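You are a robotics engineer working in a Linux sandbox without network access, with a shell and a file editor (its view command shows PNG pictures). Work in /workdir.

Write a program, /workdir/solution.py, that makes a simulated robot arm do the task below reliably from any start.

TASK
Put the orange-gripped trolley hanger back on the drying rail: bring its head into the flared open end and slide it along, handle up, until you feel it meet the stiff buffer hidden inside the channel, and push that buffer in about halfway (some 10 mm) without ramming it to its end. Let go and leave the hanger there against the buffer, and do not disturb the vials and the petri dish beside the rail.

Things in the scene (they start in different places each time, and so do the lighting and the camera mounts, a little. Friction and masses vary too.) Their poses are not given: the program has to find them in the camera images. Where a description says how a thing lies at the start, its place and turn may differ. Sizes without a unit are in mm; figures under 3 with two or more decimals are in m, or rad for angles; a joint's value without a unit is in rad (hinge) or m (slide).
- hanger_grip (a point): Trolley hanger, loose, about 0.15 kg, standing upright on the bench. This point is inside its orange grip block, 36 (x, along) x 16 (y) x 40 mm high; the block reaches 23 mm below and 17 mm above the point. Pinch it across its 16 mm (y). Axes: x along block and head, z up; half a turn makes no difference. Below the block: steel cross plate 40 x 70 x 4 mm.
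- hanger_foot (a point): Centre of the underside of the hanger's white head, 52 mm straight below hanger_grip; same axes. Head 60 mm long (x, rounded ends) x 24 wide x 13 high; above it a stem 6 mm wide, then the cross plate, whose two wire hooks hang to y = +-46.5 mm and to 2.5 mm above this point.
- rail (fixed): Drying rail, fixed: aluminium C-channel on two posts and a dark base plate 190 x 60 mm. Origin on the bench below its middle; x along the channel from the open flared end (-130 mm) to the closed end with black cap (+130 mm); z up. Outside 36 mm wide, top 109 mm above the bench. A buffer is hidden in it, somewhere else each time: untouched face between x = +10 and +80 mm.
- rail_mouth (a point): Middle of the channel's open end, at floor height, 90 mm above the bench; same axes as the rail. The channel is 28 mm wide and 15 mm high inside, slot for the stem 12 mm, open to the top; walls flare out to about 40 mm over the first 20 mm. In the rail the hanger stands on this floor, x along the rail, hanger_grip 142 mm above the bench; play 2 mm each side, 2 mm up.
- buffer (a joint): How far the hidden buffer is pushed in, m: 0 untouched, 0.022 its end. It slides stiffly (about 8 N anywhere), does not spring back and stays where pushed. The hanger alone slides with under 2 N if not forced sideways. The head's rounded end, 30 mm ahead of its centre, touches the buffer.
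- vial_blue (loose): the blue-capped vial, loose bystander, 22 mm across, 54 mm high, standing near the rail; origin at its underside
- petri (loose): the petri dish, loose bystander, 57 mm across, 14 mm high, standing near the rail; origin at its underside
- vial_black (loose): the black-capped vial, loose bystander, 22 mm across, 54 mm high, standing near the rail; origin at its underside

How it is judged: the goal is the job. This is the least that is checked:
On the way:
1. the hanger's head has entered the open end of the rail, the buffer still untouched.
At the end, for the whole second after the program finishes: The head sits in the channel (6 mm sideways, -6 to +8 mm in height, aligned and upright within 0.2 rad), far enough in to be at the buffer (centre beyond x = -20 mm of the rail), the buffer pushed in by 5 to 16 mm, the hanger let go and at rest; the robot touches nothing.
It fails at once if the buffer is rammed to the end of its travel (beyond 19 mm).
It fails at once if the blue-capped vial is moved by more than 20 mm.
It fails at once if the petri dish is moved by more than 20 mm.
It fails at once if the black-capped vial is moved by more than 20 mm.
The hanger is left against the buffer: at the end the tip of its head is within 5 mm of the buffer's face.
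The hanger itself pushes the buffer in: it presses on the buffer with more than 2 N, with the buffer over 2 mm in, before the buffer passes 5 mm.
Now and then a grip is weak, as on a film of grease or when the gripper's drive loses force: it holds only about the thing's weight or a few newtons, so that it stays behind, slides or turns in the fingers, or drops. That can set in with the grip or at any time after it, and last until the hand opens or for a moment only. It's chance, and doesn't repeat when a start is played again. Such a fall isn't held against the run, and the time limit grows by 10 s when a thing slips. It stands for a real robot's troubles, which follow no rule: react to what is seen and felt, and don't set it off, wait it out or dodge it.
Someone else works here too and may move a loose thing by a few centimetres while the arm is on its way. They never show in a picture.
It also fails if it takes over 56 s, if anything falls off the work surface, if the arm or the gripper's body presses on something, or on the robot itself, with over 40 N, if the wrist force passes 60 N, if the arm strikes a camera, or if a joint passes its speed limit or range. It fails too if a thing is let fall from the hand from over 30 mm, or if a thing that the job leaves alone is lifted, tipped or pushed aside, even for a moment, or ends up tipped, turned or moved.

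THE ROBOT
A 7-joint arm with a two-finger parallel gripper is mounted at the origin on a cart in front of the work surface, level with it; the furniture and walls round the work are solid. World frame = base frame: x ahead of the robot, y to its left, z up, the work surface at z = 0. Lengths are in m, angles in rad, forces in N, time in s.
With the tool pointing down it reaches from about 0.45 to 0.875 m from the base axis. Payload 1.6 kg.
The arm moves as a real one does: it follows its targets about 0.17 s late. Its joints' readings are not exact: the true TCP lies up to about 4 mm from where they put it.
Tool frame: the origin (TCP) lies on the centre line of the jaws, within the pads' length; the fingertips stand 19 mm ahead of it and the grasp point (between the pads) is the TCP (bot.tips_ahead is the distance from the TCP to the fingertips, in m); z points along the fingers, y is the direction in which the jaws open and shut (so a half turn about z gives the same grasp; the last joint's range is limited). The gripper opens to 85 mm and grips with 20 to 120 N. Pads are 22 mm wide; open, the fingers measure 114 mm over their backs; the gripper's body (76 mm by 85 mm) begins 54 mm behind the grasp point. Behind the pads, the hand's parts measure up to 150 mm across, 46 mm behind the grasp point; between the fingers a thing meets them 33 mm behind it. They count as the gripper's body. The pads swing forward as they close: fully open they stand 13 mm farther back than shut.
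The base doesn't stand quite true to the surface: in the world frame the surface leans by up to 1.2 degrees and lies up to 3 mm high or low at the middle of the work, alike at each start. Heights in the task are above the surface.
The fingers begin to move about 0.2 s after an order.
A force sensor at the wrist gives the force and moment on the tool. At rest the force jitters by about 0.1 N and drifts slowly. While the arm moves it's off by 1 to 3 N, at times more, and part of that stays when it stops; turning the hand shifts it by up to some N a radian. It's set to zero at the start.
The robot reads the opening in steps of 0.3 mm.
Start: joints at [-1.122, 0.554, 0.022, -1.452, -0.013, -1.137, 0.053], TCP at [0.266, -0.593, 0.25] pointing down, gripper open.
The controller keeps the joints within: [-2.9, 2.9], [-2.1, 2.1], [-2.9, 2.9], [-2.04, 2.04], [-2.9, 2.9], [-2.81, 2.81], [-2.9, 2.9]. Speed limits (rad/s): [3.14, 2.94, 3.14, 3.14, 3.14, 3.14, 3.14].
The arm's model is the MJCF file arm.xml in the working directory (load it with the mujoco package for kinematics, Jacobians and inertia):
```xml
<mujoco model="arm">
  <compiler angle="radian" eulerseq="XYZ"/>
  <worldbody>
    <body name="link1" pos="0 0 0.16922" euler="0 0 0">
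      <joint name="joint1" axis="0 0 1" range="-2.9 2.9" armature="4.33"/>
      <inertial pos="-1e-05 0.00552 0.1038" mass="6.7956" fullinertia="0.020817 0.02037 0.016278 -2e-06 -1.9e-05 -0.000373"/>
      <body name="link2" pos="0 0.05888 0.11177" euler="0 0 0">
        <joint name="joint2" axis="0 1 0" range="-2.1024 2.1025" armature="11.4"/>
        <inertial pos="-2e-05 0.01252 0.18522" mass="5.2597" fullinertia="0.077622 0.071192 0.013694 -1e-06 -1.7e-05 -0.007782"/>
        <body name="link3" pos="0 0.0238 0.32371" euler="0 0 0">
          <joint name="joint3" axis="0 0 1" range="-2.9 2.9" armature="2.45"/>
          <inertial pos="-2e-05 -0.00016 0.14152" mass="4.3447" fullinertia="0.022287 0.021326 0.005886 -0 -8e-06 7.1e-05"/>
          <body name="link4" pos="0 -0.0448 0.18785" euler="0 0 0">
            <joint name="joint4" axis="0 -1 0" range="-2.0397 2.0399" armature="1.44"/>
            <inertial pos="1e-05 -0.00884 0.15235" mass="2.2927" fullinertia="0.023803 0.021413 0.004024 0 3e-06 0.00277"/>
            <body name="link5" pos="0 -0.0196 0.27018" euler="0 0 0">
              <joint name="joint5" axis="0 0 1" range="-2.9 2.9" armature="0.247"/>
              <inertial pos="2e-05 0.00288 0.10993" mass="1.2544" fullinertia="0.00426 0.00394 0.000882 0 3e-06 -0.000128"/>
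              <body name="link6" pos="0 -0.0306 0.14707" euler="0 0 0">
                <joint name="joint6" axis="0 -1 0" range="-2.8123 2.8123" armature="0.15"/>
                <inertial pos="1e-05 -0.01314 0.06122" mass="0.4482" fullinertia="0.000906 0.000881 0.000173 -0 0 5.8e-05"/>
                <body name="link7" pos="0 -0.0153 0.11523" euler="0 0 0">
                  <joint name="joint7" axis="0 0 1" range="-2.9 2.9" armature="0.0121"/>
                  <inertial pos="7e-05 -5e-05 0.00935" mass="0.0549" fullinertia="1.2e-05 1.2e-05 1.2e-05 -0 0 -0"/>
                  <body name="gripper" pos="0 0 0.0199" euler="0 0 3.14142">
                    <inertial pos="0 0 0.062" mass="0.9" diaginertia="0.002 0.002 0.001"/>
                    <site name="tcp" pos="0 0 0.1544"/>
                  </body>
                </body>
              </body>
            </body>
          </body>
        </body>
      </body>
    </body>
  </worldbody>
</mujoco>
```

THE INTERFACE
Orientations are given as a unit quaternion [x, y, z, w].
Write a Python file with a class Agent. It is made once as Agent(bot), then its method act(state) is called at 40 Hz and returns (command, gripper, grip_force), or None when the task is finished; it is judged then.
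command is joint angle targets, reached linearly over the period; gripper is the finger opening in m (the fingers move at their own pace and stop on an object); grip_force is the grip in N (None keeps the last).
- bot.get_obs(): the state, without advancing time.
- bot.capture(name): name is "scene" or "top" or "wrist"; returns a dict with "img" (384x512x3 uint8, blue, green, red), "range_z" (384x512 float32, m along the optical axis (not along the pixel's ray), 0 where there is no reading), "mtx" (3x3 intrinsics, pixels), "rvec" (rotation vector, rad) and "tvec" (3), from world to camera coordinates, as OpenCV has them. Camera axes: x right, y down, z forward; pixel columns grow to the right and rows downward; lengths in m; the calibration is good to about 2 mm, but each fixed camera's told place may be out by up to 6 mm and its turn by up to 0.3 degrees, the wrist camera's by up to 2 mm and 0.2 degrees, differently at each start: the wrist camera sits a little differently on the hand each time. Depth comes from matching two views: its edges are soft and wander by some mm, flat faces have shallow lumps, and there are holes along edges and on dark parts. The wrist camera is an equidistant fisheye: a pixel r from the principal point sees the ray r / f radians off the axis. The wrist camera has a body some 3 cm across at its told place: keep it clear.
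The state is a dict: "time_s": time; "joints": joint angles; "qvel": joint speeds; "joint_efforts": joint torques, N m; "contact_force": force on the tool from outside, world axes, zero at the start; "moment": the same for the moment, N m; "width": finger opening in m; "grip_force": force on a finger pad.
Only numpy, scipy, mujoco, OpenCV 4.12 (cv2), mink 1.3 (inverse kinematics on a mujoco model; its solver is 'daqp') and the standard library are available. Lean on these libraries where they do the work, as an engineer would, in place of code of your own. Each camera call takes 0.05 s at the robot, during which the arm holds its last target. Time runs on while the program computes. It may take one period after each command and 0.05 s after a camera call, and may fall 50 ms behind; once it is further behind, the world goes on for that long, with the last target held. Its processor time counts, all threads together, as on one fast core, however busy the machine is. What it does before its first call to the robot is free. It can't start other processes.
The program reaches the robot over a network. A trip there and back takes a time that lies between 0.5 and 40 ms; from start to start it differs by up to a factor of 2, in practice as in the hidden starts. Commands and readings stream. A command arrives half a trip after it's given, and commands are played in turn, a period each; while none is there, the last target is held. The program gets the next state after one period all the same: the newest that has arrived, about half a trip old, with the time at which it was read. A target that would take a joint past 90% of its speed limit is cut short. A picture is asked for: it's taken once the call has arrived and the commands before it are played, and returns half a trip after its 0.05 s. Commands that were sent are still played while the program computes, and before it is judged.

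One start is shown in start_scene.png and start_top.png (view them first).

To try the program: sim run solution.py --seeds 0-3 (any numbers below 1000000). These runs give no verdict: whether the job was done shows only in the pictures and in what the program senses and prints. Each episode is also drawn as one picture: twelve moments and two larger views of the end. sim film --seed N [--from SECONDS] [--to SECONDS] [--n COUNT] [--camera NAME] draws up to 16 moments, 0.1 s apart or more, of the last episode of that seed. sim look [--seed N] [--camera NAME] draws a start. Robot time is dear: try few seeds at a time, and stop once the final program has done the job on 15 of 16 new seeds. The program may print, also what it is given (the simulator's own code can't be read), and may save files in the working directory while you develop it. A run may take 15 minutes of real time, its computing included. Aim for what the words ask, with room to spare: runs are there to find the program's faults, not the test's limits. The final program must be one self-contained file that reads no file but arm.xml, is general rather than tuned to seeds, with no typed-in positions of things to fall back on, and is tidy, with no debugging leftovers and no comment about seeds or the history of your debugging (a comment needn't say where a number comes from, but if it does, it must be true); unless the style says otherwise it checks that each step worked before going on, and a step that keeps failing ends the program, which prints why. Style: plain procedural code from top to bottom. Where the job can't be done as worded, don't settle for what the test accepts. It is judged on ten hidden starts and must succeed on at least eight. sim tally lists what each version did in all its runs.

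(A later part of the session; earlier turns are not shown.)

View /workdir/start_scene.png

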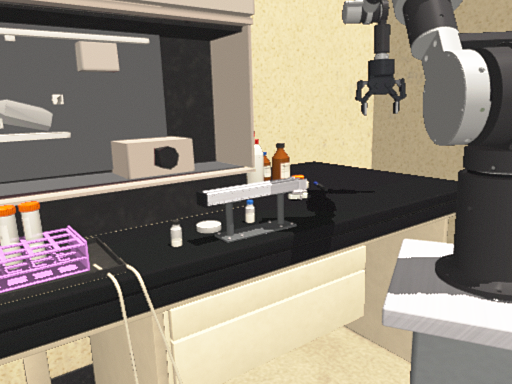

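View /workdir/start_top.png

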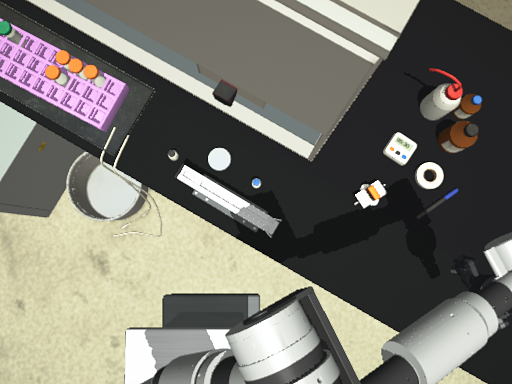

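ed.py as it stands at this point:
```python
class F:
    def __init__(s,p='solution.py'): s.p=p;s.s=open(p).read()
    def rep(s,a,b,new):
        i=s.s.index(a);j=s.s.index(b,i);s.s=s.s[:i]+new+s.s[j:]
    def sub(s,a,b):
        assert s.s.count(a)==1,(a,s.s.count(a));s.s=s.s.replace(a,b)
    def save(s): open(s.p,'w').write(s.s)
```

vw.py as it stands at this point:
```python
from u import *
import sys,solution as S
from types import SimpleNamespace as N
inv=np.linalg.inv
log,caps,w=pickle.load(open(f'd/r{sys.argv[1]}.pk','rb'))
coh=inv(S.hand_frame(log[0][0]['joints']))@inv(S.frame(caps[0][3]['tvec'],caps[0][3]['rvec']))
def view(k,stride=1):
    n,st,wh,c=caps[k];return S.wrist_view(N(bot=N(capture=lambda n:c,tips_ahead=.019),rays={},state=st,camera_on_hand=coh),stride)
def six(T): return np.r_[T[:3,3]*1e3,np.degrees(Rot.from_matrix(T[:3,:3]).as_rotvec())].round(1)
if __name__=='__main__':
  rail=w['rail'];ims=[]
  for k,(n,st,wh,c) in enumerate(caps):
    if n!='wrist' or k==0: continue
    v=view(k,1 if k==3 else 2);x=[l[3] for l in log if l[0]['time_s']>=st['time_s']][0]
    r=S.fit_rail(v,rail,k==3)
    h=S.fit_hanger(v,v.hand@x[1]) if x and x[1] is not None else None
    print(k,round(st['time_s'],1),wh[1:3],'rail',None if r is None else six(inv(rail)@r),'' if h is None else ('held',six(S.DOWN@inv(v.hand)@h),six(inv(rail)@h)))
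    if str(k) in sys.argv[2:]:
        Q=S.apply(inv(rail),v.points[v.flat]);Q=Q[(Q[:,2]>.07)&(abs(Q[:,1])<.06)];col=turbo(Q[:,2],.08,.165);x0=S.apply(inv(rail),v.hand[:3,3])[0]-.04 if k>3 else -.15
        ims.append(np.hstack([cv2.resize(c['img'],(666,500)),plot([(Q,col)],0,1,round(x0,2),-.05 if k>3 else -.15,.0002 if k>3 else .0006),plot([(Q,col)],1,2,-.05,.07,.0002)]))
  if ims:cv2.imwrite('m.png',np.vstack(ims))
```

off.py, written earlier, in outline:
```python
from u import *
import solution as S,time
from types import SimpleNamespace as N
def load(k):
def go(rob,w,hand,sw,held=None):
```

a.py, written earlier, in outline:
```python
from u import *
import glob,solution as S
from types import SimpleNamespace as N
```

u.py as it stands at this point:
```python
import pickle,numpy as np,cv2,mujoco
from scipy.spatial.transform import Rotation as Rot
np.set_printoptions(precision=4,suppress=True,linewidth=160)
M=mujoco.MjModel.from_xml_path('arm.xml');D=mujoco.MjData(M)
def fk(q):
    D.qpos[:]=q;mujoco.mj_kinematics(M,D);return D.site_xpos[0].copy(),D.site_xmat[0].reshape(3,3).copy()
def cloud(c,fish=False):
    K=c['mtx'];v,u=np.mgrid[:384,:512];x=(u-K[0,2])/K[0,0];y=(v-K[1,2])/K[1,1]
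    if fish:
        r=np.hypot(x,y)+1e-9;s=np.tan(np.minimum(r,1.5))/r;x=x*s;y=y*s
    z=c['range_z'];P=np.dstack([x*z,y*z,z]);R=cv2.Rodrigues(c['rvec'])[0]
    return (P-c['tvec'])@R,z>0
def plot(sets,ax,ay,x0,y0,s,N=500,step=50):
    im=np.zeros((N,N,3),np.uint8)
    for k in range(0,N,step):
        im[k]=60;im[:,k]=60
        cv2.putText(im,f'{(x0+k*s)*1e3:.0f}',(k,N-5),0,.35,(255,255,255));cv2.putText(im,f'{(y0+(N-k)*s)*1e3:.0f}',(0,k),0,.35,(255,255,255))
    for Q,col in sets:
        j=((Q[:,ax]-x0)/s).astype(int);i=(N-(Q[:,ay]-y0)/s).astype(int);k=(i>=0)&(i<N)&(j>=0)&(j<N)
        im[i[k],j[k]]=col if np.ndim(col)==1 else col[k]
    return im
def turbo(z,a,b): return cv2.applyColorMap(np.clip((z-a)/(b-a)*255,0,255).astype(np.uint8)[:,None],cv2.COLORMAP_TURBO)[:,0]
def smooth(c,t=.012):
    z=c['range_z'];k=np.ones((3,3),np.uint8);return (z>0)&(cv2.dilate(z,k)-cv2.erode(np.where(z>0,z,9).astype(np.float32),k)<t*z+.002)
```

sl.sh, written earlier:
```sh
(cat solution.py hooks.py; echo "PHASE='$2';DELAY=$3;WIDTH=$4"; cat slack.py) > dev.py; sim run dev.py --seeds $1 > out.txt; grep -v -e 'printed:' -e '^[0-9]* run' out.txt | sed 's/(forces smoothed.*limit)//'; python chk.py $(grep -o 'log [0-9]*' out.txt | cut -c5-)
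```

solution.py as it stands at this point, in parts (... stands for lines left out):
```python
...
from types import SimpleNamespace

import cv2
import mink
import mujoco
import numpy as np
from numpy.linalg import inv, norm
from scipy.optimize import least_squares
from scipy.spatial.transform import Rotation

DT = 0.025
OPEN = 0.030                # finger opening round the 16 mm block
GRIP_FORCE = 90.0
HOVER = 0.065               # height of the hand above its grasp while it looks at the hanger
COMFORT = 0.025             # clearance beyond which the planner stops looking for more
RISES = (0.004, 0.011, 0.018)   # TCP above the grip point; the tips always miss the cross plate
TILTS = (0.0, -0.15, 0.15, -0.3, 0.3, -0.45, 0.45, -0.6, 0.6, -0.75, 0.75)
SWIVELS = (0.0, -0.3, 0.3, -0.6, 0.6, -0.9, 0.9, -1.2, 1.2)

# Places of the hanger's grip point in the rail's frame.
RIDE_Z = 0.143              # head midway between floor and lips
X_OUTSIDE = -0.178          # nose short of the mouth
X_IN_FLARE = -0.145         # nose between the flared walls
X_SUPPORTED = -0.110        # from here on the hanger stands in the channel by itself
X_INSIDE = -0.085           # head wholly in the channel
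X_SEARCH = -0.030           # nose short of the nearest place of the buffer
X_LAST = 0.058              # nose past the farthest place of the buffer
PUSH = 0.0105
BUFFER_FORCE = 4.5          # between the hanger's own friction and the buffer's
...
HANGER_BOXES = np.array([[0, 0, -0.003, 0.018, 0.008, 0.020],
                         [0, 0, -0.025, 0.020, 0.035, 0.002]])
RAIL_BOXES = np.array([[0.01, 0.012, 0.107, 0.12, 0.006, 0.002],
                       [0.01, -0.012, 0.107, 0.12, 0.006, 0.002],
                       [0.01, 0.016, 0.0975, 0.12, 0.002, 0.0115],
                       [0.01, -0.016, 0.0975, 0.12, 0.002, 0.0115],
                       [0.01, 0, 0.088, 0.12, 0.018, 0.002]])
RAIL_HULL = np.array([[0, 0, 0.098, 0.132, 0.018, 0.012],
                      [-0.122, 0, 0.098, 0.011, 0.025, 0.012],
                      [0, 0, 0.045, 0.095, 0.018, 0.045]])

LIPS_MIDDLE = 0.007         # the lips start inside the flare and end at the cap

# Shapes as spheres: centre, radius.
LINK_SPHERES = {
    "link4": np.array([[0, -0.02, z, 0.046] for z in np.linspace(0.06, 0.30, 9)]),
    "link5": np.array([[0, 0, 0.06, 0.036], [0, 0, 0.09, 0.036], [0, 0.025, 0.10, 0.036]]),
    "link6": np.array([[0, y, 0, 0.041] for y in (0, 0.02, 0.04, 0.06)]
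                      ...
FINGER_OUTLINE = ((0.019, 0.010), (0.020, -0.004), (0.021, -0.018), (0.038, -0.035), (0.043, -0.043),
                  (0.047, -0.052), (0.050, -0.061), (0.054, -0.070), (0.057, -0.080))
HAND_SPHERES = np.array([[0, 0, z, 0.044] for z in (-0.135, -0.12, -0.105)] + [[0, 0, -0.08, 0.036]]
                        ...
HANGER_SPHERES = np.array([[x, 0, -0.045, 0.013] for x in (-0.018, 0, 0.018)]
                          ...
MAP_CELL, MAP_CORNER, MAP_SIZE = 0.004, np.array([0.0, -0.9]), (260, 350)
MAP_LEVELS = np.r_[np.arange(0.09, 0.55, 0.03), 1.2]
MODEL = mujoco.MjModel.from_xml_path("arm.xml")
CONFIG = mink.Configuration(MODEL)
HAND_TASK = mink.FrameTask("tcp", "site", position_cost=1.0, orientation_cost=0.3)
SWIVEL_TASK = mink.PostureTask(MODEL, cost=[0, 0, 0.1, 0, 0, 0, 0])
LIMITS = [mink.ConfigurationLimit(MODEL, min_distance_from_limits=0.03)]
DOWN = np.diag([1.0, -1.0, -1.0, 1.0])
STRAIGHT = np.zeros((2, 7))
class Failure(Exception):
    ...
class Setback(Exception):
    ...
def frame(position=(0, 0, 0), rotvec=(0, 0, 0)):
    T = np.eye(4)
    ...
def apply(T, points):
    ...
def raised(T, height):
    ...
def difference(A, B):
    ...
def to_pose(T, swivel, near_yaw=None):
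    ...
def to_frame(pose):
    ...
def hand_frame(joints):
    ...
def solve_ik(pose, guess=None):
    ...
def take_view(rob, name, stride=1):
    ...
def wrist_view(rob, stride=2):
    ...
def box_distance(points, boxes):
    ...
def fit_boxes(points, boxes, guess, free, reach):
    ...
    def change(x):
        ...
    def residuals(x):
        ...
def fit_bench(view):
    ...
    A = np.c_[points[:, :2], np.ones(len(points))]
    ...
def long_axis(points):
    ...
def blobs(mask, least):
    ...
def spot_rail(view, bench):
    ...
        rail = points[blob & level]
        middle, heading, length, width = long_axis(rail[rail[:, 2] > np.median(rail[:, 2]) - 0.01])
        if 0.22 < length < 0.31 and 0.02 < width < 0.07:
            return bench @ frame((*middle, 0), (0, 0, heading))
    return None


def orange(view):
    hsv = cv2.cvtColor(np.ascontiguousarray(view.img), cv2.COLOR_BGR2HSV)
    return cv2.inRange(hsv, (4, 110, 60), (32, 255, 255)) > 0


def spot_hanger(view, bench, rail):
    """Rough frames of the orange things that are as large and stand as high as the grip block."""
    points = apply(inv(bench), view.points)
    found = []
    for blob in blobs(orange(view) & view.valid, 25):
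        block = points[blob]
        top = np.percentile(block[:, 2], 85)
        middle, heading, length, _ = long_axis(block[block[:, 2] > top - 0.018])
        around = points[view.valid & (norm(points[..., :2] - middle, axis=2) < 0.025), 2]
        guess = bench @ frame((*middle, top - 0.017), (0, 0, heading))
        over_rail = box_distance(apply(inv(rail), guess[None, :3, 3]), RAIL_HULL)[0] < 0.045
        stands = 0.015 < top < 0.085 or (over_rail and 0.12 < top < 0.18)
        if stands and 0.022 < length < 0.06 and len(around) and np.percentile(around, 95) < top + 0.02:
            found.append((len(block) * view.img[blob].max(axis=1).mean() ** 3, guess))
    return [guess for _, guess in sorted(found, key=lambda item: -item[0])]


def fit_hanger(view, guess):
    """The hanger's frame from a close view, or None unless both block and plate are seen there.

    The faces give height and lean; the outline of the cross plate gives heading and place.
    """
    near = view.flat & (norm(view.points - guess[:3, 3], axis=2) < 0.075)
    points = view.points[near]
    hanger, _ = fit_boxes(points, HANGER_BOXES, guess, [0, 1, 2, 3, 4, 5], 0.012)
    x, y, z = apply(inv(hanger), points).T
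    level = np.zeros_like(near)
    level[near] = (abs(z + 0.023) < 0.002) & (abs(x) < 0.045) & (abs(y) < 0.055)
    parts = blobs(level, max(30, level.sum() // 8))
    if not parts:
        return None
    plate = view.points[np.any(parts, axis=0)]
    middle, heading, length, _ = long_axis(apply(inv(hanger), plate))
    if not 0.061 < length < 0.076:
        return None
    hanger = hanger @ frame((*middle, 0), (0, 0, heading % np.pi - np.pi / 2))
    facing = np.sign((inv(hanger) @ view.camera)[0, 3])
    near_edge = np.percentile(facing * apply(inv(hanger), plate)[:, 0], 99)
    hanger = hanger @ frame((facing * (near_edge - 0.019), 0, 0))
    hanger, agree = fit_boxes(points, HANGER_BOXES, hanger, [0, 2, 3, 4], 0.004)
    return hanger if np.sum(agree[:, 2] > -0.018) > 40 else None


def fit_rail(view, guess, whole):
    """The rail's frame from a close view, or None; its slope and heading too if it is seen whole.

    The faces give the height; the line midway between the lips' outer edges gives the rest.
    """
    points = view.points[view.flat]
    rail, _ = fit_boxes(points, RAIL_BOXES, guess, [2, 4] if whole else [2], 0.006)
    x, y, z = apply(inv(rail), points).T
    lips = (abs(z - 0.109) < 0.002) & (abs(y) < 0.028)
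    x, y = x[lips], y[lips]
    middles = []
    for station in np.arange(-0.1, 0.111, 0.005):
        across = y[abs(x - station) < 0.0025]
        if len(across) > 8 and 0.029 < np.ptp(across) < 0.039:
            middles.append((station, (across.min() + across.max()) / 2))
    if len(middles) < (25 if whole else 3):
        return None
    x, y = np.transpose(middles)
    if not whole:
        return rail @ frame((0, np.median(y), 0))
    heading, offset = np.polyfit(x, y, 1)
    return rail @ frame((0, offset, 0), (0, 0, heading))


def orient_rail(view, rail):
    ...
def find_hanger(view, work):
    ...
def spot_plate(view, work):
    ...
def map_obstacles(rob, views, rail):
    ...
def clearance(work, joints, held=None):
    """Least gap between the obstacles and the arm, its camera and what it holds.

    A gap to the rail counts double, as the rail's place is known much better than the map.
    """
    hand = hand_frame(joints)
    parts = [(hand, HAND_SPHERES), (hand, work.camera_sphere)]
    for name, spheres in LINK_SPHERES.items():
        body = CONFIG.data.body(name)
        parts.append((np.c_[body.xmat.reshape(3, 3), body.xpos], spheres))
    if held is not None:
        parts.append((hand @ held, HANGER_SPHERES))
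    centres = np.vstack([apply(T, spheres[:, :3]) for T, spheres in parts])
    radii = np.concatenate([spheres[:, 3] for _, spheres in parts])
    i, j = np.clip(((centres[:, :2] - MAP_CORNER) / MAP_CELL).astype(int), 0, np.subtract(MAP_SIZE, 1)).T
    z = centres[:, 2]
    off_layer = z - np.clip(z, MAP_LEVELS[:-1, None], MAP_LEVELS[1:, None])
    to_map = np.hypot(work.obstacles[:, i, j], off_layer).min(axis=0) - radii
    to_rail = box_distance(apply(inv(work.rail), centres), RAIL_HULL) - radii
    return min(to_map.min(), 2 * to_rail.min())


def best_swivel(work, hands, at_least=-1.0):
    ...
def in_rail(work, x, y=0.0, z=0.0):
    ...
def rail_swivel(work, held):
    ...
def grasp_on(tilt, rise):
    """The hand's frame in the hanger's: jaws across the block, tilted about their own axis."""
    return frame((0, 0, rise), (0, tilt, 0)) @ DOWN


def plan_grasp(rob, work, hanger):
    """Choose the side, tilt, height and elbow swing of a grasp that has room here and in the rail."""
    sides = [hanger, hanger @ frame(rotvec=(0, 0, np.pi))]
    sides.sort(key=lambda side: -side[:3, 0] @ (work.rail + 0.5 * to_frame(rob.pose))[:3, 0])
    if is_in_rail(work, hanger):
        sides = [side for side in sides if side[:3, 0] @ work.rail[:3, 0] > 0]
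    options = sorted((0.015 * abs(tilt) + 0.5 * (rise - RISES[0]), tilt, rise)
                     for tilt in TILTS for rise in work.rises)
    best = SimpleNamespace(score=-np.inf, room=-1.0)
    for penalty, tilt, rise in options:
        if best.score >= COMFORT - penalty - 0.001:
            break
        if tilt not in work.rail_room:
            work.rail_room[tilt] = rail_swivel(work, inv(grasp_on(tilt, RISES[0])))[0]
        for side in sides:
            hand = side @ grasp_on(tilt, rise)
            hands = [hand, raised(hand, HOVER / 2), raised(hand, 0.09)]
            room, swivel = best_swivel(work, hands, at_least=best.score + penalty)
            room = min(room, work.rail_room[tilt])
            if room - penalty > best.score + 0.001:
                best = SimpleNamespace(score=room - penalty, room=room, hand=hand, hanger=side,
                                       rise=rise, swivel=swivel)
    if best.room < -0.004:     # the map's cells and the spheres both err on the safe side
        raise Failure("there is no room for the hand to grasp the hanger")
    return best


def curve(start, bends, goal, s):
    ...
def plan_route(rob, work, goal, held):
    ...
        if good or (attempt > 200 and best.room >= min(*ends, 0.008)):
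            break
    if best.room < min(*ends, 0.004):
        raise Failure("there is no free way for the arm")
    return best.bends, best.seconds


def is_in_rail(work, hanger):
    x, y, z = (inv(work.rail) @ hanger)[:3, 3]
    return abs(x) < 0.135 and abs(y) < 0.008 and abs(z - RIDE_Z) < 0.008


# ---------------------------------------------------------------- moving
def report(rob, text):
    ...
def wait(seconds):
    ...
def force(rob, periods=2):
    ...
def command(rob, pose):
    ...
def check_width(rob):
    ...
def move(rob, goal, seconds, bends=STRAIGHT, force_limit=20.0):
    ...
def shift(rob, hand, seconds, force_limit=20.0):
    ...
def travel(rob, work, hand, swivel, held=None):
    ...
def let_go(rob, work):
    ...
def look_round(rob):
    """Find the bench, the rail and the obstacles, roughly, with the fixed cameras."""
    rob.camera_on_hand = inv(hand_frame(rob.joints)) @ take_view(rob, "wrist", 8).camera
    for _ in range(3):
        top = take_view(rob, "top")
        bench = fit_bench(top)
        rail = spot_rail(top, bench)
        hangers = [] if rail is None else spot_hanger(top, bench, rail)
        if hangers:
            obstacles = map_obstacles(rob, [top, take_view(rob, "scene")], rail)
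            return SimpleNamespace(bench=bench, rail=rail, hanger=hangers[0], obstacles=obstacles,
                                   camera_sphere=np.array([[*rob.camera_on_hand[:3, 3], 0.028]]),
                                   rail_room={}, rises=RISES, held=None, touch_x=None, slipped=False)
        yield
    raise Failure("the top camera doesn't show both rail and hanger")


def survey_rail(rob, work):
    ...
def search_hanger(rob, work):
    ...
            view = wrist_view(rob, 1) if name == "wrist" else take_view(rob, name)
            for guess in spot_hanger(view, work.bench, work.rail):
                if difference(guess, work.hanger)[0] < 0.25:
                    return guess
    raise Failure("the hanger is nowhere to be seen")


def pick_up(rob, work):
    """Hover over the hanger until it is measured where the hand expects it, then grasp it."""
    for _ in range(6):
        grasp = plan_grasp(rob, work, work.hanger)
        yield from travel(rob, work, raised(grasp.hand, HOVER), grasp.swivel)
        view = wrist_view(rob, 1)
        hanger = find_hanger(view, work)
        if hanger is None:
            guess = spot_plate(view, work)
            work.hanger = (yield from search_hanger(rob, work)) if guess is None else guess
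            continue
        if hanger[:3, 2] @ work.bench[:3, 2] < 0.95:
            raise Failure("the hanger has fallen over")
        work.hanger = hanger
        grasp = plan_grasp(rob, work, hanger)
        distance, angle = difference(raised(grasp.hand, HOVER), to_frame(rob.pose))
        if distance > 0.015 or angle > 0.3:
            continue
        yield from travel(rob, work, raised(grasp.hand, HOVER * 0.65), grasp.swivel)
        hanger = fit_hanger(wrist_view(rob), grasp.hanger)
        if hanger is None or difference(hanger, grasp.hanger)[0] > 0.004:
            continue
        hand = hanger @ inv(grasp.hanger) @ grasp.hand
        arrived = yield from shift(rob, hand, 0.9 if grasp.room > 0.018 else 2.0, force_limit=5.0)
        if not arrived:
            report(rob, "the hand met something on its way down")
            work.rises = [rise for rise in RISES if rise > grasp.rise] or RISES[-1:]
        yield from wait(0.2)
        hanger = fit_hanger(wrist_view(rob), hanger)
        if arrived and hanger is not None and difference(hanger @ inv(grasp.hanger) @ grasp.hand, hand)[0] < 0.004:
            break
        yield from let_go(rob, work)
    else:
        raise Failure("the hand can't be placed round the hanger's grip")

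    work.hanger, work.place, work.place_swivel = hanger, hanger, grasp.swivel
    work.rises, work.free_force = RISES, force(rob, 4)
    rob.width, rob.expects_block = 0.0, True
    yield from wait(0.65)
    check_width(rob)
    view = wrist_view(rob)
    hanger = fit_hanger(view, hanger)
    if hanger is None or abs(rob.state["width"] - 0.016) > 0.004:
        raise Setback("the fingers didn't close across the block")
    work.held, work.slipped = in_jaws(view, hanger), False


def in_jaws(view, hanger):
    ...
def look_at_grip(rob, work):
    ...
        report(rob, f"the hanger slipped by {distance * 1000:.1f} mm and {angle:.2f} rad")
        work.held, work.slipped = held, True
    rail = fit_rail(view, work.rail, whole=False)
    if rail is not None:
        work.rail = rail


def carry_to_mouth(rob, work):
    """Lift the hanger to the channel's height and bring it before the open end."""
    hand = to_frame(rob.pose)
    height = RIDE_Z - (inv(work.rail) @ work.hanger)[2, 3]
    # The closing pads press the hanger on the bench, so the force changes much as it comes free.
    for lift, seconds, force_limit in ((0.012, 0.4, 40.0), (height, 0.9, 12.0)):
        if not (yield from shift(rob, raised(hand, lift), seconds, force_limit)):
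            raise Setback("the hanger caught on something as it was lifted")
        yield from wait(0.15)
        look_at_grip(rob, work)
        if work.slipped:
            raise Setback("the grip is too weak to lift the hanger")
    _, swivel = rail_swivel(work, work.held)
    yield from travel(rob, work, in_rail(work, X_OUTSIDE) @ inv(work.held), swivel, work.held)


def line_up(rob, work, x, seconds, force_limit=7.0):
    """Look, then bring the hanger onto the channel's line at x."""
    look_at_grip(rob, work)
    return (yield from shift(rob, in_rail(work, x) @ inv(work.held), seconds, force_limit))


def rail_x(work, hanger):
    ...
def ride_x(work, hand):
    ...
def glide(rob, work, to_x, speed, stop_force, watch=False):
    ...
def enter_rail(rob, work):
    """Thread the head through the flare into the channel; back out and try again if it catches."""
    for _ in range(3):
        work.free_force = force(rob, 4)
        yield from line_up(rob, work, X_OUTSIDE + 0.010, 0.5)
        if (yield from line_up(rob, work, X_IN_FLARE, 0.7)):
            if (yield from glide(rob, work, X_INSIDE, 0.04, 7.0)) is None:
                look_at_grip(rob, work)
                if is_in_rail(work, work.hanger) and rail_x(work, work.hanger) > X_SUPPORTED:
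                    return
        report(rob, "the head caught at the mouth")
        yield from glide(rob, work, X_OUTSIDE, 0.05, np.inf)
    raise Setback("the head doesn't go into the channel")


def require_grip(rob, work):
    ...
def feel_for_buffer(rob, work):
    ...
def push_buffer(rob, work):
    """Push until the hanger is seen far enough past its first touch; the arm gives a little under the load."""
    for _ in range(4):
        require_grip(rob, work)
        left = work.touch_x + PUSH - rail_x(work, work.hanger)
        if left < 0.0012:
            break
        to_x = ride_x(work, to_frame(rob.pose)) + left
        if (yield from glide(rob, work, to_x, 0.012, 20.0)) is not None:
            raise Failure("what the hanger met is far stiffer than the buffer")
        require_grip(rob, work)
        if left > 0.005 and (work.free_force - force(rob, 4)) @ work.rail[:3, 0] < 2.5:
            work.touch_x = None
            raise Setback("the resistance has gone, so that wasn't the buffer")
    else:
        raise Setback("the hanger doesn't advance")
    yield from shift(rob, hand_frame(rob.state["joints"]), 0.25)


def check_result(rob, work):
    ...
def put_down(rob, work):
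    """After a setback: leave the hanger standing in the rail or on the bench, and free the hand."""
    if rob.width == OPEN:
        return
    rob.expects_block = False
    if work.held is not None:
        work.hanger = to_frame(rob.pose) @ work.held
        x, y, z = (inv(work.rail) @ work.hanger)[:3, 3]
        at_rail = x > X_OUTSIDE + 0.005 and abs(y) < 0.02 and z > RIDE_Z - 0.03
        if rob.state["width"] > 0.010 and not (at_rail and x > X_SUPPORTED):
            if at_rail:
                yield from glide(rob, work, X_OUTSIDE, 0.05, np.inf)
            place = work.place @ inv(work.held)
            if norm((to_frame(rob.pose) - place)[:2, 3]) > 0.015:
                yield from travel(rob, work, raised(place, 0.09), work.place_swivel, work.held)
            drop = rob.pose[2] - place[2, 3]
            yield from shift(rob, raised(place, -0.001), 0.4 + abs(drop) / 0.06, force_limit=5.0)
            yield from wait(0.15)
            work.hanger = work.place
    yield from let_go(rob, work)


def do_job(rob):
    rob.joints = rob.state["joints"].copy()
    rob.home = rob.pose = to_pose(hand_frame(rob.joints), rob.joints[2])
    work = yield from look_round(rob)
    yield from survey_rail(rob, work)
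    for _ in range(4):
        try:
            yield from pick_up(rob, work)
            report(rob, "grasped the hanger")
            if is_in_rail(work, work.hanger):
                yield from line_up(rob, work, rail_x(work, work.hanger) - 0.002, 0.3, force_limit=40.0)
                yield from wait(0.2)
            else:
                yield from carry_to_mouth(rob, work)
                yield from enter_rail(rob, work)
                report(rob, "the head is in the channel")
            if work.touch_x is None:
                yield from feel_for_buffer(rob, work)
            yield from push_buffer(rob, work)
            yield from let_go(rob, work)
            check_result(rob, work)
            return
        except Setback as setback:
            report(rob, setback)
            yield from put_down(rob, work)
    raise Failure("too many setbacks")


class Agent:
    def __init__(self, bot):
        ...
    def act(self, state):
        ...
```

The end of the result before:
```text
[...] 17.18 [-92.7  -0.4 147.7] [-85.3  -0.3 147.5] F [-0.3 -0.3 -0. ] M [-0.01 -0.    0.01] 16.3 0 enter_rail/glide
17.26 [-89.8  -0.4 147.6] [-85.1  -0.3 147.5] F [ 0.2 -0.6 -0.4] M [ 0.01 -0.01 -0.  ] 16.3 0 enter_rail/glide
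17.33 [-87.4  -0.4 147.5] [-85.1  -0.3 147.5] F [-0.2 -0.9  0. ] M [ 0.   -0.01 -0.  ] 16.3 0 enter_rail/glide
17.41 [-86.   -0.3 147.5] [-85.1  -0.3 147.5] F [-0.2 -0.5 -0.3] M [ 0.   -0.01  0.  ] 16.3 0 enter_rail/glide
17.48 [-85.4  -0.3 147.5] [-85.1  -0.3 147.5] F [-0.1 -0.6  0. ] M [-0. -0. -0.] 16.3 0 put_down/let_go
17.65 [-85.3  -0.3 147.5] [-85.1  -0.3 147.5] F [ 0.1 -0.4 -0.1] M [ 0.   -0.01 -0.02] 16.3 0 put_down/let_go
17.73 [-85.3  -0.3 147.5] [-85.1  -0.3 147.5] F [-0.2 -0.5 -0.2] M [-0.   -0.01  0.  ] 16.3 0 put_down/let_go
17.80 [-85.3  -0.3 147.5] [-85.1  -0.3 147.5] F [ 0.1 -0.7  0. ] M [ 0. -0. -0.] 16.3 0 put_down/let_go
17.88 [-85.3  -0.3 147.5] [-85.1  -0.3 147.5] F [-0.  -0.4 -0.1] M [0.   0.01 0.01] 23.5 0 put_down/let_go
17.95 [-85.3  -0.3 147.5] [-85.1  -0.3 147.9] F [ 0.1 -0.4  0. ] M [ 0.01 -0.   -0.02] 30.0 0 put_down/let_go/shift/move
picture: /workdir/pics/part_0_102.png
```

```bash
cd /workdir; python - <<'E'
from ed import F
f=F()
f.sub("-0.75, 0.75)\n","-0.75, 0.75)\nFALLEN_TILTS = (-1.05, -1.2, -1.35)     # for a hanger that has fallen on its end\n")
f.rep("        guess = bench @ frame((*middle, top","    return [guess for _, guess",'''        guess = bench @ frame((*middle, top - 0.017), (0, 0, heading))
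        over_rail = box_distance(apply(inv(rail), guess[None, :3, 3]), RAIL_HULL)[0] < 0.045
        standing = 0.048 < top < 0.085 or (over_rail and 0.12 < top < 0.18)
        distance = norm(points[..., :2] - middle, axis=2)
        if standing:
            if np.percentile(points[view.valid & (distance < 0.025), 2], 95) > top + 0.02:
                continue
        else:
            head = points[view.valid & ~blob & (distance < 0.06) & (abs(points[..., 2] - 0.047) < 0.017), :2]
            if not 0.02 < top < 0.048 or len(head) < 20:
                continue
            dx, dy = middle - np.median(head, axis=0)
            guess = bench @ frame((*middle, 0.022), (0, 0, np.arctan2(dy, dx))) @ frame(rotvec=(0, FALLEN_LEAN, 0))
        found.append((len(block) * view.img[blob].max(axis=1).mean() ** 3, guess))
''')
f.sub("""        middle, heading, length, _ = long_axis(block[block[:, 2] > top - 0.018])
        around = points[view.valid & (norm(points[..., :2] - middle, axis=2) < 0.025), 2]
""","""        middle, heading, length, _ = long_axis(block[block[:, 2] > top - 0.018])
        if not 0.022 < length < 0.06:
            continue
""")
f.sub('"""Rough frames of the orange things that are as large and stand as high as the grip block."""','"""Rough hanger frames, likeliest first, from orange things of the block\'s size and height."""')
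f.sub("LIPS_MIDDLE = 0.007","FALLEN_LEAN = 1.77          # of a hanger resting on the ends of its head and block\nLIPS_MIDDLE = 0.007")
f.sub('''    return frame((0, 0, rise), (0, tilt, 0)) @ DOWN''','''    off_bench = -0.009 if tilt in FALLEN_TILTS else 0.0
    return frame((off_bench, 0, rise), (0, tilt, 0)) @ DOWN''')
f.sub("""    if is_in_rail(work, hanger):
        sides = [side for side in sides if side[:3, 0] @ work.rail[:3, 0] > 0]
""","""    tilts = TILTS
    if is_in_rail(work, hanger):
        sides = [side for side in sides if side[:3, 0] @ work.rail[:3, 0] > 0]
    elif is_fallen(hanger):
        sides, tilts = [side for side in sides if side[2, 0] < 0], FALLEN_TILTS
""")
f.sub("for tilt in TILTS for rise","for tilt in tilts for rise")
f.sub("def is_in_rail","def is_fallen(hanger):\n    return hanger[2, 2] < 0.7\n\n\ndef is_in_rail")
f.sub("""        if hanger[:3, 2] @ work.bench[:3, 2] < 0.95:
            raise Failure("the hanger has fallen over")
        work.hanger = hanger
""","""        if abs(hanger[2, 1]) > 0.45:
            raise Failure("the hanger lies on its side, where the jaws can't get across the block")
        work.hanger = hanger
""")
f.sub("""    for _ in range(6):
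        grasp = plan_grasp(rob, work, work.hanger)
""","""    for _ in range(6):
        if is_fallen(work.hanger):
            note_clutter(rob, work)
        grasp = plan_grasp(rob, work, work.hanger)
""")
f.sub("def pick_up(",'''def note_clutter(rob, work):
    """Note the low things round a fallen hanger; a hand grasping a standing one stays above them."""
    view = wrist_view(rob)
    points = view.points[view.flat]
    height = apply(inv(work.bench), points)[:, 2]
    distance = norm((points - work.hanger @ (0, 0, -0.03, 1) @ np.eye(4, 3))[:, :2], axis=1)
    points = points[(height > 0.02) & (height < 0.07) & (distance > 0.062) & (distance < 0.2)]
    work.clutter = np.unique(np.round(np.vstack([work.clutter, points]) / 0.008), axis=0) * 0.008


def pick_up(''')
f.sub("    distance = norm((points - work.hanger @ (0, 0, -0.03, 1) @ np.eye(4, 3))[:, :2], axis=1)\n","    distance = norm(apply(inv(work.hanger), points) - (0, 0, -0.025), axis=1)\n")
f.sub("    return min(to_map.min(), 2 * to_rail.min())","    to_clutter = cdist(centres, work.clutter).min(axis=1, initial=1.0) - radii\n    return min(to_map.min(), to_clutter.min(), 2 * to_rail.min())")
f.sub("from scipy.spatial.transform","from scipy.spatial.distance import cdist\nfrom scipy.spatial.transform")
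f.sub("rail_room={}, rises","clutter=np.zeros((0, 3)), rail_room={}, rises")
f.sub("""        work.free_force = force(rob, 4)
        yield from line_up(rob, work, X_OUTSIDE + 0.010, 0.5)
        if (yield from line_up(rob, work, X_IN_FLARE, 0.7)):
""","""        yield from line_up(rob, work, X_OUTSIDE + 0.010, 0.5)
        work.free_force = force(rob, 8)
        if (yield from line_up(rob, work, X_IN_FLARE, 0.7)):
""")
f.save()
E
cat > a.py <<'E'
from vw import *
import off
rob,W=off.load(3);W.rail=w['rail'];W.bench=w['bench']
for k,(n,st,wh,c) in enumerate(caps):
    if st['time_s']<19: continue
    v=view(k) if n=='wrist' else S.take_view(N(bot=N(capture=lambda n:c),rays={}),n)
    for g in S.spot_hanger(v,w['bench'],w['rail']):
        h=S.fit_hanger(v,g) if n=='wrist' else None
        print(k,n,six(inv(w['rail'])@g),None if h is None else six(inv(w['rail'])@h));last=g
for k in range(15):
    rob,W=off.load(k)
    if W.rail[1,0]<0:W.rail=W.rail@S.frame(rotvec=(0,0,np.pi))
    o=[]
    for yaw in np.arange(8)*np.pi/4:
        W.hanger=W.rail@S.frame((-.25,-.02,.022),(0,0,yaw))@S.frame(rotvec=(0,1.77,0))
        try:g=S.plan_grasp(rob,W,W.hanger);o.append(int(g.room*1e3))
        except S.Failure:o.append('x')
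    print(k,W.hanger[:2,3],o,{a:round(float(b),3) for a,b in W.rail_room.items()})
E
OMP_NUM_THREADS=1 python a.py 11516
```

```text
14 wrist [-273.6   -7.4   22.2 -137.2    5.2  112.1] None
15 wrist [-289.8   -3.2   22.2 -138.5    2.2  113.2] None
16 wrist [-288.4   -6.3   22.2  136.2    7.4 -111.3] [-281.3  -20.    10.6 -116.   -53.7   96.4]
17 wrist [-288.6   -6.8   22.2  135.8    8.3 -111. ] None
18 wrist [-289.1   -6.6   22.2  135.9    8.1 -111. ] None
19 wrist [-289.    -6.1   22.2  136.     7.9 -111.1] None
20 wrist [-289.    -6.5   22.2  136.6    6.5 -111.6] None
23 top [-283.9   -7.4   22.2  135.9    8.1 -111. ] None
24 wrist [-289.    -6.5   22.2  135.9    8.  -111.1] None
25 wrist [-288.2   -7.    22.2  135.5    8.8 -110.8] None
25 wrist [-397.2 -408.1   22.1   44.9   93.8  -36.7] None
26 wrist [-288.9   -6.7   22.2  135.6    8.7 -110.8] None
27 wrist [-289.1   -7.1   22.2  135.9    8.  -111.1] None
0 [ 0.5099 -0.22  ] ['x', 'x', 24, 24, 0, 'x', 'x', 'x'] {-1.05: -0.004, -1.2: 0.006, -1.35: 0.025}
1 [ 0.4534 -0.2271] ['x', 'x', 'x', 23, 25, 22, 'x', 9] {-1.05: 0.025, -1.2: 0.025, -1.35: 0.023}
2 [ 0.4515 -0.2431] ['x', 'x', 'x', 24, 25, 12, 'x', 15] {-1.05: 0.025, -1.2: 0.024, -1.35: 0.017}
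3 [ 0.3797 -0.295 ] ['x', 'x', 'x', 'x', 25, 25, 'x', 5] {-1.05: 0.025, -1.2: -1.0, -1.35: -1.0}
4 [ 0.4621 -0.2002] ['x', 'x', 'x', 'x', 25, 'x', 'x', 6] {-1.05: 0.025, -1.2: 0.025, -1.35: -1.0}
5 [ 0.3855 -0.3375] ['x', 'x', 'x', 25, 25, 25, 25, 11] {-1.05: 0.025, -1.2: 0.025, -1.35: 0.025}
6 [ 0.4171 -0.1863] ['x', 'x', 'x', 'x', 'x', 'x', 'x', 'x'] {-1.05: -1.0, -1.2: -1.0, -1.35: -1.0}
7 [ 0.3895 -0.286 ] ['x', 'x', 'x', 'x', 'x', 'x', 'x', 'x'] {-1.05: -1.0, -1.2: -1.0, -1.35: -1.0}
8 [ 0.3879 -0.3484] ['x', 'x', 'x', 25, 25, 25, 11, 15] {-1.05: 0.025, -1.2: 0.025, -1.35: 0.025}
9 [ 0.4053 -0.2077] ['x', 'x', 'x', 'x', 'x', 'x', 'x', 'x'] {-1.05: -1.0, -1.2: -1.0, -1.35: -1.0}
10 [ 0.4017 -0.3175] ['x', 'x', 'x', 25, 25, 25, 'x', 'x'] {-1.05: 0.025, -1.2: 0.025, -1.35: -1.0}
11 [ 0.3596 -0.3258] ['x', 'x', 'x', 'x', 'x', 'x', 'x', 'x'] {-1.05: -1.0, -1.2: -1.0, -1.35: -1.0}
12 [ 0.4818 -0.3526] ['x', 11, 11, 11, 11, 11, 'x', 'x'] {-1.05: -0.013, -1.2: 0.007, -1.35: 0.011}
13 [ 0.4799 -0.1651] ['x', 'x', 'x', 25, 20, 'x', 'x', 23] {-1.05: 0.021, -1.2: 0.023, -1.35: 0.025}
14 [ 0.4398 -0.3088] ['x', 'x', 'x', 18, 18, 18, 'x', 'x'] {-1.05: 0.011, -1.2: 0.015, -1.35: 0.019}
```

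```bash
cd /workdir; sed -i 's/FALLEN_TILTS = (-1.05, -1.2, -1.35)    /FALLEN_TILTS = (-0.9, -1.05, -1.2, -1.35)  /' solution.py; OMP_NUM_THREADS=1 python a.py 11516 | tail -15 | cut -c1-75; sh sl.sh 102 enter_rail 1.6 0.0162
```

```text
0 [ 0.5099 -0.22  ] ['x', 'x', 24, 24, 0, 'x', 'x', 'x'] {-0.9: 0.001, -1.0
1 [ 0.4534 -0.2271] ['x', 'x', 'x', 23, 25, 22, 'x', 9] {-0.9: 0.025, -1.05
2 [ 0.4515 -0.2431] ['x', 'x', 'x', 24, 25, 16, 'x', 15] {-0.9: 0.025, -1.0
3 [ 0.3797 -0.295 ] ['x', 'x', 'x', 'x', 25, 25, 'x', 7] {-0.9: 0.025, -1.0
4 [ 0.4621 -0.2002] ['x', 'x', 'x', 'x', 25, 15, 'x', 6] {-0.9: 0.025, -1.0
5 [ 0.3855 -0.3375] ['x', 'x', 'x', 25, 25, 25, 25, 11] {-0.9: 0.025, -1.05
6 [ 0.4171 -0.1863] ['x', 'x', 'x', 'x', 'x', 'x', 'x', 'x'] {-0.9: -1.0, -
7 [ 0.3895 -0.286 ] ['x', 'x', 'x', 'x', 'x', 'x', 'x', 'x'] {-0.9: -1.0, -
8 [ 0.3879 -0.3484] ['x', 'x', 'x', 25, 25, 25, 11, 15] {-0.9: 0.025, -1.05
9 [ 0.4053 -0.2077] ['x', 'x', 'x', 'x', 'x', 'x', 'x', 'x'] {-0.9: -1.0, -
10 [ 0.4017 -0.3175] ['x', 'x', 'x', 25, 25, 25, 'x', 'x'] {-0.9: 0.025, -1
11 [ 0.3596 -0.3258] ['x', 'x', 'x', 'x', 'x', 'x', 'x', 'x'] {-0.9: -1.0, 
12 [ 0.4818 -0.3526] ['x', 11, 11, 10, 10, 10, 'x', 'x'] {-0.9: 0.01, -1.05
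13 [ 0.4799 -0.1651] ['x', 'x', 'x', 25, 25, 'x', 'x', 23] {-0.9: 0.025, -1
14 [ 0.4398 -0.3088] ['x', 'x', 'x', 24, 24, 24, 'x', 'x'] {-0.9: 0.024, -1
seed 102: ran (22.09 s, 0.4 s of it while the program computed)
  peaks : {'wrist_N': 15.55, 'joint_speed': 0.66}; upsets: ['hanger was moved 26 mm at 4.5 s']
     11.3 s: grasped the hanger
       SLACK at 15.875
     17.6 s: the hanger has slid out of the grasp
     19.7 s: searching for the hanger
     20.6 s: giving up: there is no room for the hand to grasp the hanger
    log 11516
seed 102 drawn, picture: /workdir/pics/film_43_102.png
11516 before [(53, 76), (100, 112), (125, 128), (133, 136)] after [(52, 76)] hanger [-281.6   -1.2   22.3] tilt -0.01
     {'ente': ([-0.7, -0.6, -0.5], [0.9, 0.5, 1.5])}
```

```bash
cd /workdir; python - <<'E'
from ed import F
f=F()
f.sub("""        if tilt not in work.rail_room:
            work.rail_room[tilt] = rail_swivel(work, inv(grasp_on(tilt, RISES[0])))[0]
""","""        if tilt not in work.rail_room:
            work.rail_room[tilt] = rail_swivel(work, inv(grasp_on(tilt, RISES[0])))[0]
""")
f.sub("rail_room={}, rises=RISES, held=None, touch_x=None, slipped=False)","rises=RISES, held=None, touch_x=None, slipped=False,\n                                   rail_room=dict.fromkeys(FALLEN_TILTS, COMFORT))")
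f.sub("hanger=hangers[0], obstacles=obstacles,","hanger=hangers[0], obstacles=obstacles,\n                                   low_things=low_things(top, bench, hangers[0]),")
f.rep("def note_clutter","def pick_up",'''def note_clutter(rob, work):
    """Count the low things as obstacles: a hand on a fallen hanger, unlike an upright one, gets down among them."""
    points = np.vstack([work.clutter, work.low_things, low_things(wrist_view(rob), work.bench, work.hanger)])
    work.clutter = np.unique(np.round(points / 0.01), axis=0) * 0.01


''')
f.sub("def orange(",'''def low_things(view, bench, hanger):
    """Points of the things round the hanger that are too low for the obstacle map."""
    points = view.points[view.flat]
    height = apply(inv(bench), points)[:, 2]
    distance = norm(apply(inv(hanger), points) - (0, 0, -0.025), axis=1)
    return points[(height > 0.025) & (height < 0.07) & (distance > 0.062) & (distance < 0.35)]


def orange(''')
f.rep("def carry_to_mouth","def line_up",'''def lift(rob, work):
    """Raise the hanger to the channel's height, seeing that it comes along."""
    hand = to_frame(rob.pose)
    height = RIDE_Z - (inv(work.rail) @ work.hanger)[2, 3]
    # The closing pads press the hanger on the bench, so the force changes much as it comes free.
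    for rise, seconds, force_limit in ((0.012, 0.4, 40.0), (height, 0.9, 12.0)):
        if not (yield from shift(rob, raised(hand, rise), seconds, force_limit)):
            raise Setback("the hanger caught on something as it was lifted")
        yield from wait(0.15)
        look_at_grip(rob, work)
        if work.slipped:
            raise Setback("the grip is too weak to lift the hanger")


def set_down(rob, work):
    """Take the hanger to its place on the bench and lower it until the bench is felt."""
    hand = work.place @ inv(work.held)
    distance, angle = difference(raised(hand, rob.pose[2] - hand[2, 3]), to_frame(rob.pose))
    if distance > 0.015 or angle > 0.3:
        yield from travel(rob, work, raised(hand, 0.07), work.place_swivel, work.held)
    seconds = 0.4 + abs(rob.pose[2] - hand[2, 3]) / 0.06
    yield from shift(rob, raised(hand, -0.001), seconds, force_limit=5.0)
    yield from wait(0.15)
    work.hanger = work.place


def stand_up(rob, work):
    """Set a fallen hanger on its foot again, where it lay, turned so that the steep hand has room."""
    x, y, _ = apply(inv(work.bench) @ work.place, np.array([0, 0, -0.025]))
    options = []
    for heading in np.arange(16) * np.pi / 8:
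        place = work.bench @ frame((x, y, 0.052), (0, 0, heading))
        hand = place @ inv(work.held)
        room, swivel = best_swivel(work, [hand, raised(hand, 0.07)])
        turn = abs(to_pose(hand, swivel)[3] - rob.pose[3])
        options.append((room - 0.004 * turn, room, swivel, place))
    _, room, swivel, place = max(options, key=lambda option: option[0])
    if room < 0:
        raise Failure("there is no room to stand the fallen hanger up")
    work.place, work.place_swivel = place, swivel
    yield from lift(rob, work)
    yield from set_down(rob, work)
    yield from let_go(rob, work)
    work.clutter = work.clutter[:0]
    report(rob, "stood the hanger up")


def carry_to_mouth(rob, work):
    yield from lift(rob, work)
    _, swivel = rail_swivel(work, work.held)
    yield from travel(rob, work, in_rail(work, X_OUTSIDE) @ inv(work.held), swivel, work.held)


''')
f.sub("""    work.place, work.place_swivel = place, swivel
    yield from lift(rob, work)
""","""    yield from lift(rob, work)
    work.place, work.place_swivel = place, swivel
""")
f.rep("            place = work.place @ inv(work.held)\n            if norm(","    yield from let_go(rob, work)\n\n\ndef do_job","            yield from set_down(rob, work)\n")
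f.sub("""            report(rob, "grasped the hanger")
""","""            report(rob, "grasped the hanger")
            if is_fallen(work.hanger):
                yield from stand_up(rob, work)
                continue
""")
f.sub("    for _ in range(4):\n        try:","    for _ in range(5):\n        try:")
f.sub("turn = abs(to_pose(hand, swivel)[3] - rob.pose[3])","turn = abs(to_pose(hand, swivel)[3] - rob.pose[3])")
f.save()
E
sh sl.sh 102 enter_rail 1.6 0.0162
```

```text
seed 102: ran (43.73 s, 0.57 s of it while the program computed)
  peaks : {'wrist_N': 16.61, 'joint_speed': 0.66}; upsets: ['hanger was moved 26 mm at 4.6 s']
     11.3 s: grasped the hanger
       SLACK at 15.85
     17.5 s: the hanger has slid out of the grasp
     19.7 s: searching for the hanger
     42.4 s: giving up: the hand can't be placed round the hanger's grip
    log 11516
seed 102 drawn, picture: /workdir/pics/film_44_102.png
11516 before [(53, 77), (100, 112), (125, 127), (133, 136)] after [] hanger [-287.6   -0.5   20.3] tilt 0.89
     {'ente': ([-0.7, -0.7, -0.6], [0.9, 0.6, 1.5])}
```

```bash
cd /workdir; cat > a.py <<'E'
from vw import *
ims=[];last=None
for k,(n,st,wh,c) in enumerate(caps):
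    if st['time_s']<20 or n!='wrist' or 'note_clutter' in wh: continue
    v=view(k);h=S.fit_hanger(v,w['hanger']);ims.append(c['img'])
    print(k,st['time_s'],wh[2],six(inv(w['hanger'])@v.hand@S.DOWN),None if h is None else six(inv(w['hanger'])@h))
cv2.imwrite('m.png',np.vstack([np.hstack(ims[:3]),np.hstack(ims[3:6])]))
E
python a.py 11516
```

View /workdir/m.png

```text
15 20.5583 search_hanger [-215.2   -9.9 -252.6  137.9   -0.6 -112.3] None
17 23.2167 pick_up [-75.1  -2.2  -7.8   5.6 -51.9  -0.1] [ 0.1 -0.5 -0.  -0.1 -0.1  0.6]
18 24.0583 pick_up [-50.1  -1.1  -5.5   0.2 -52.    0.5] [ 0.1  0.3 -0.2 -0.1 -0.1  0.4]
19 25.25 pick_up [ -9.3   0.2   3.7   0.  -51.7   0.3] None
21 27.2167 pick_up [-72.6  -1.2 -10.3   0.1 -52.    0.5] [ 0.1 -0.1 -0.  -0.  -0.1  0.3]
22 28.0667 pick_up [-50.2  -0.8  -5.1  -0.  -51.9   0.3] [-0.3 -0.1 -0.1 -0.2 -0.4  0.6]
23 29.2583 pick_up [ -9.5   0.1   3.7   0.2 -51.9   0.7] None
25 31.2167 pick_up [-72.6  -0.8 -10.   -0.  -51.9   0.3] [-0.1 -0.1 -0.1  0.1 -0.2 -0.3]
26 32.0667 pick_up [-50.2  -0.9  -5.2  -0.2 -52.   -0.3] [-0.2  0.3 -0.  -0.  -0.2  1.4]
27 33.2667 pick_up [ -9.4   0.3   3.9   0.8 -51.5   1.6] None
29 35.225 pick_up [-72.8  -0.7 -10.2  -0.2 -52.   -0.2] [-0.1  0.  -0.1 -0.  -0.4  0.8]
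30 36.0667 pick_up [-50.2  -0.9  -5.3   0.2 -51.9   1.3] [-0.1 -0.  -0.1  0.   0.1  2.1]
31 37.2667 pick_up [ -9.4  -0.9   3.7   0.9 -51.8   2.2] None
33 39.2333 pick_up [-72.6  -1.1 -10.1   0.3 -51.9   1.3] [-0.1  0.  -0.1 -0.3 -0.3 -0. ]
34 40.075 pick_up [-50.1  -0.6  -5.2  -0.  -51.5  -0. ] [ 0.1 -0.  -0.  -0.3 -0.3  1.8]
35 41.2667 pick_up [ -9.3  -0.2   3.9   0.7 -51.4   1.8] None
```

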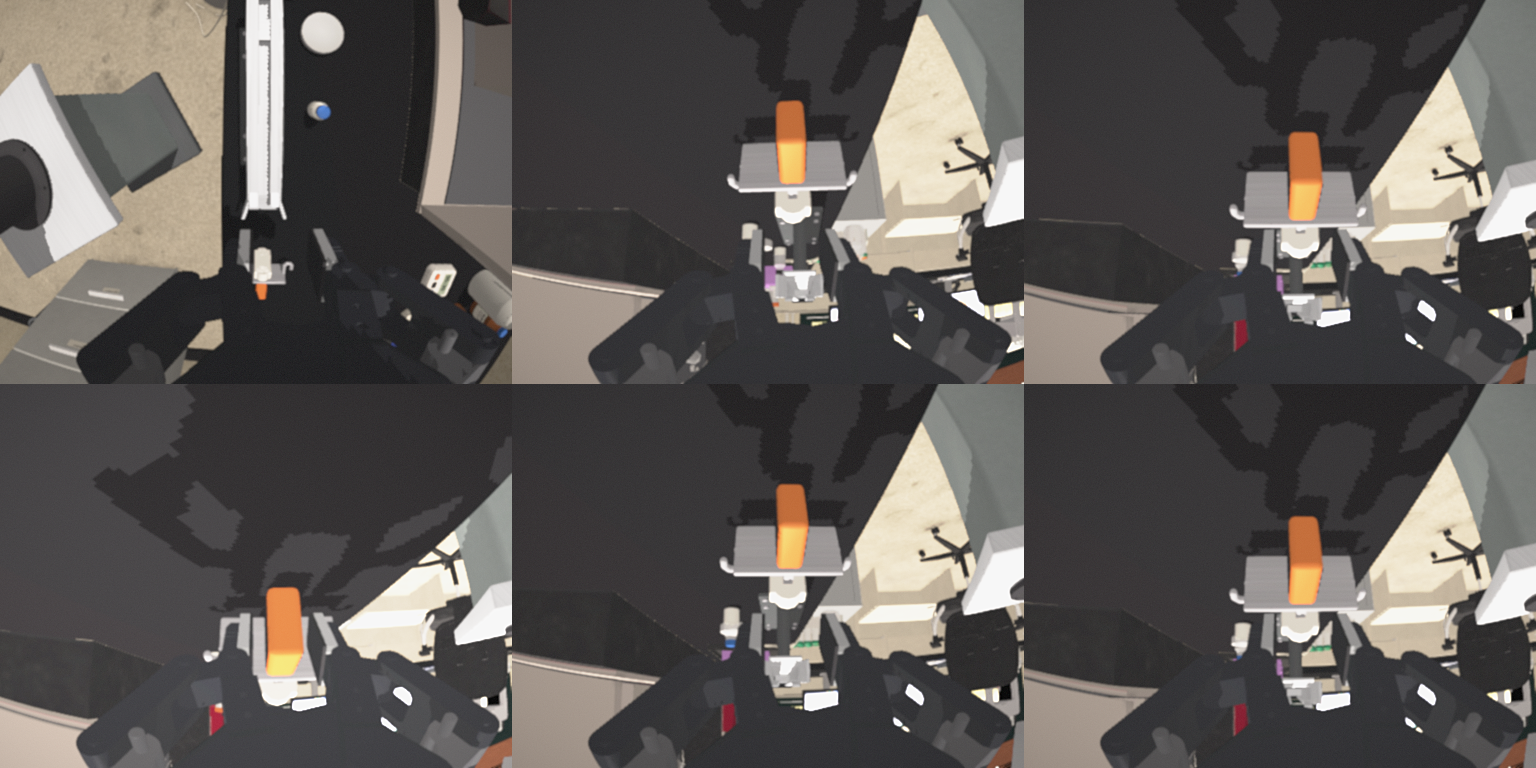

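```bash
cd /workdir; python - <<'E'
from ed import F
f=F()
f.rep("def fit_hanger","def fit_rail",'''def fit_hanger(view, guess):
    """The hanger's frame from a close view, or None unless block and plate are seen where it puts them.

    The faces give height and lean. The cross plate's outline, unless the fingers hide it, gives
    heading and place more exactly than the faces do.
    """
    near = view.flat & (norm(view.points - guess[:3, 3], axis=2) < 0.075)
    points = view.points[near]
    hanger, _ = fit_boxes(points, HANGER_BOXES, guess, [0, 1, 2, 3, 4, 5], 0.012)
    x, y, z = apply(inv(hanger), points).T
    level = np.zeros_like(near)
    level[near] = (abs(z + 0.023) < 0.002) & (abs(x) < 0.045) & (abs(y) < 0.055)
    parts = blobs(level, max(20, level.sum() // 8))
    if not parts:
        return None
    plate = view.points[np.any(parts, axis=0)]
    middle, heading, length, _ = long_axis(apply(inv(hanger), plate))
    if 0.063 < length < 0.076:
        hanger = hanger @ frame((*middle, 0), (0, 0, heading % np.pi - np.pi / 2))
        facing = np.sign((inv(hanger) @ view.camera)[0, 3])
        near_edge = np.percentile(facing * apply(inv(hanger), plate)[:, 0], 99)
        hanger = hanger @ frame((facing * (near_edge - 0.019), 0, 0))
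    hanger, _ = fit_boxes(points, HANGER_BOXES, hanger, [0, 2, 3, 4], 0.004)
    on_block = abs(box_distance(apply(inv(hanger), view.points[near & orange(view)]), HANGER_BOXES[:1])) < 0.003
    return hanger if on_block.sum() > max(60, 0.8 * len(on_block)) else None


''')
f.save()
E
cat > reg.py <<'E'
# replay every logged in-hand view through the present fit
from u import *
import glob,solution as S,time
from types import SimpleNamespace as N
inv=np.linalg.inv
for p in sorted(glob.glob('d/r*.pk')):
    log,caps,w=pickle.load(open(p,'rb'));o=[];bad=[]
    coh=inv(S.hand_frame(log[0][0]['joints']))@inv(S.frame(caps[0][3]['tvec'],caps[0][3]['rvec']));rays={};t=0
    for k,(n,st,wh,c) in enumerate(caps):
        if 'look_at_grip' not in wh: continue
        held=[l[3] for l in log if l[0]['time_s']>=st['time_s']][0][1]
        if held is None: continue
        v=S.wrist_view(N(bot=N(capture=lambda n:c,tips_ahead=.019),rays=rays,state=st,camera_on_hand=coh))
        h=S.fit_hanger(v,v.hand@held)
        if h is None:bad.append(k)
        else:o.append(S.difference(S.in_jaws(v,h),held))
    if o:print(p,len(o),bad,np.max(o,0),round(log[-1][1][4],2))
E
python reg.py; python a.py 11516 | head -4;  sh sl.sh 102 enter_rail 1.6 0.0162
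```

```text
d/r11195.pk 16 [] [0.0007 0.0099] 0.0
d/r11516.pk 4 [] [0.0008 0.0057] 0.89
d/r13215.pk 14 [] [0.0008 0.0115] -0.0
d/r13340.pk 17 [] [0.0003 0.0105] -0.01
d/r13469.pk 18 [] [0.0003 0.0122] -0.0
d/r13524.pk 15 [] [0.0006 0.0144] -0.0
d/r13857.pk 19 [] [0.0005 0.0073] -0.02
d/r14409.pk 13 [] [0.0014 0.0094] -0.32
d/r14571.pk 15 [] [0.0004 0.0091] -0.0
d/r15286.pk 14 [] [0.0003 0.0169] -0.0
d/r15394.pk 20 [] [0.0004 0.014 ] -0.01
d/r15468.pk 16 [] [0.0004 0.0097] -0.16
d/r15815.pk 13 [] [0.0007 0.0047] 0.44
d/r16766.pk 16 [] [0.0004 0.0071] -0.01
d/r17257.pk 16 [] [0.0007 0.0095] 0.0
d/r18371.pk 22 [] [0.0007 0.014 ] -0.01
d/r18504.pk 19 [] [0.0006 0.0149] -0.0
15 20.5583 search_hanger [-215.2   -9.9 -252.6  137.9   -0.6 -112.3] None
17 23.2167 pick_up [-75.1  -2.2  -7.8   5.6 -51.9  -0.1] [ 0.1 -0.5 -0.  -0.1 -0.1  0.6]
18 24.0583 pick_up [-50.1  -1.1  -5.5   0.2 -52.    0.5] [ 0.1  0.3 -0.2 -0.1 -0.1  0.4]
19 25.25 pick_up [ -9.3   0.2   3.7   0.  -51.7   0.3] [ 0.1 -0.5 -0.1  0.3  0.  -0.4]
seed 102: stopped at 56.00 s: out of time (56.0 s, 1.09 s of it while the program computed)
  peaks : {'wrist_N': 13.82, 'joint_speed': 0.69}; upsets: ['hanger was moved 26 mm at 4.5 s']
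     11.0 s: grasped the hanger
       SLACK at 15.5333
     17.2 s: the hanger has slid out of the grasp
     19.4 s: searching for the hanger
     25.7 s: grasped the hanger
     33.6 s: stood the hanger up
     41.3 s: grasped the hanger
     47.4 s: the head is in the channel
     52.9 s: met the buffer with the hanger at x = 24.6 mm
seed 102 drawn, picture: /workdir/pics/film_45_102.png
```

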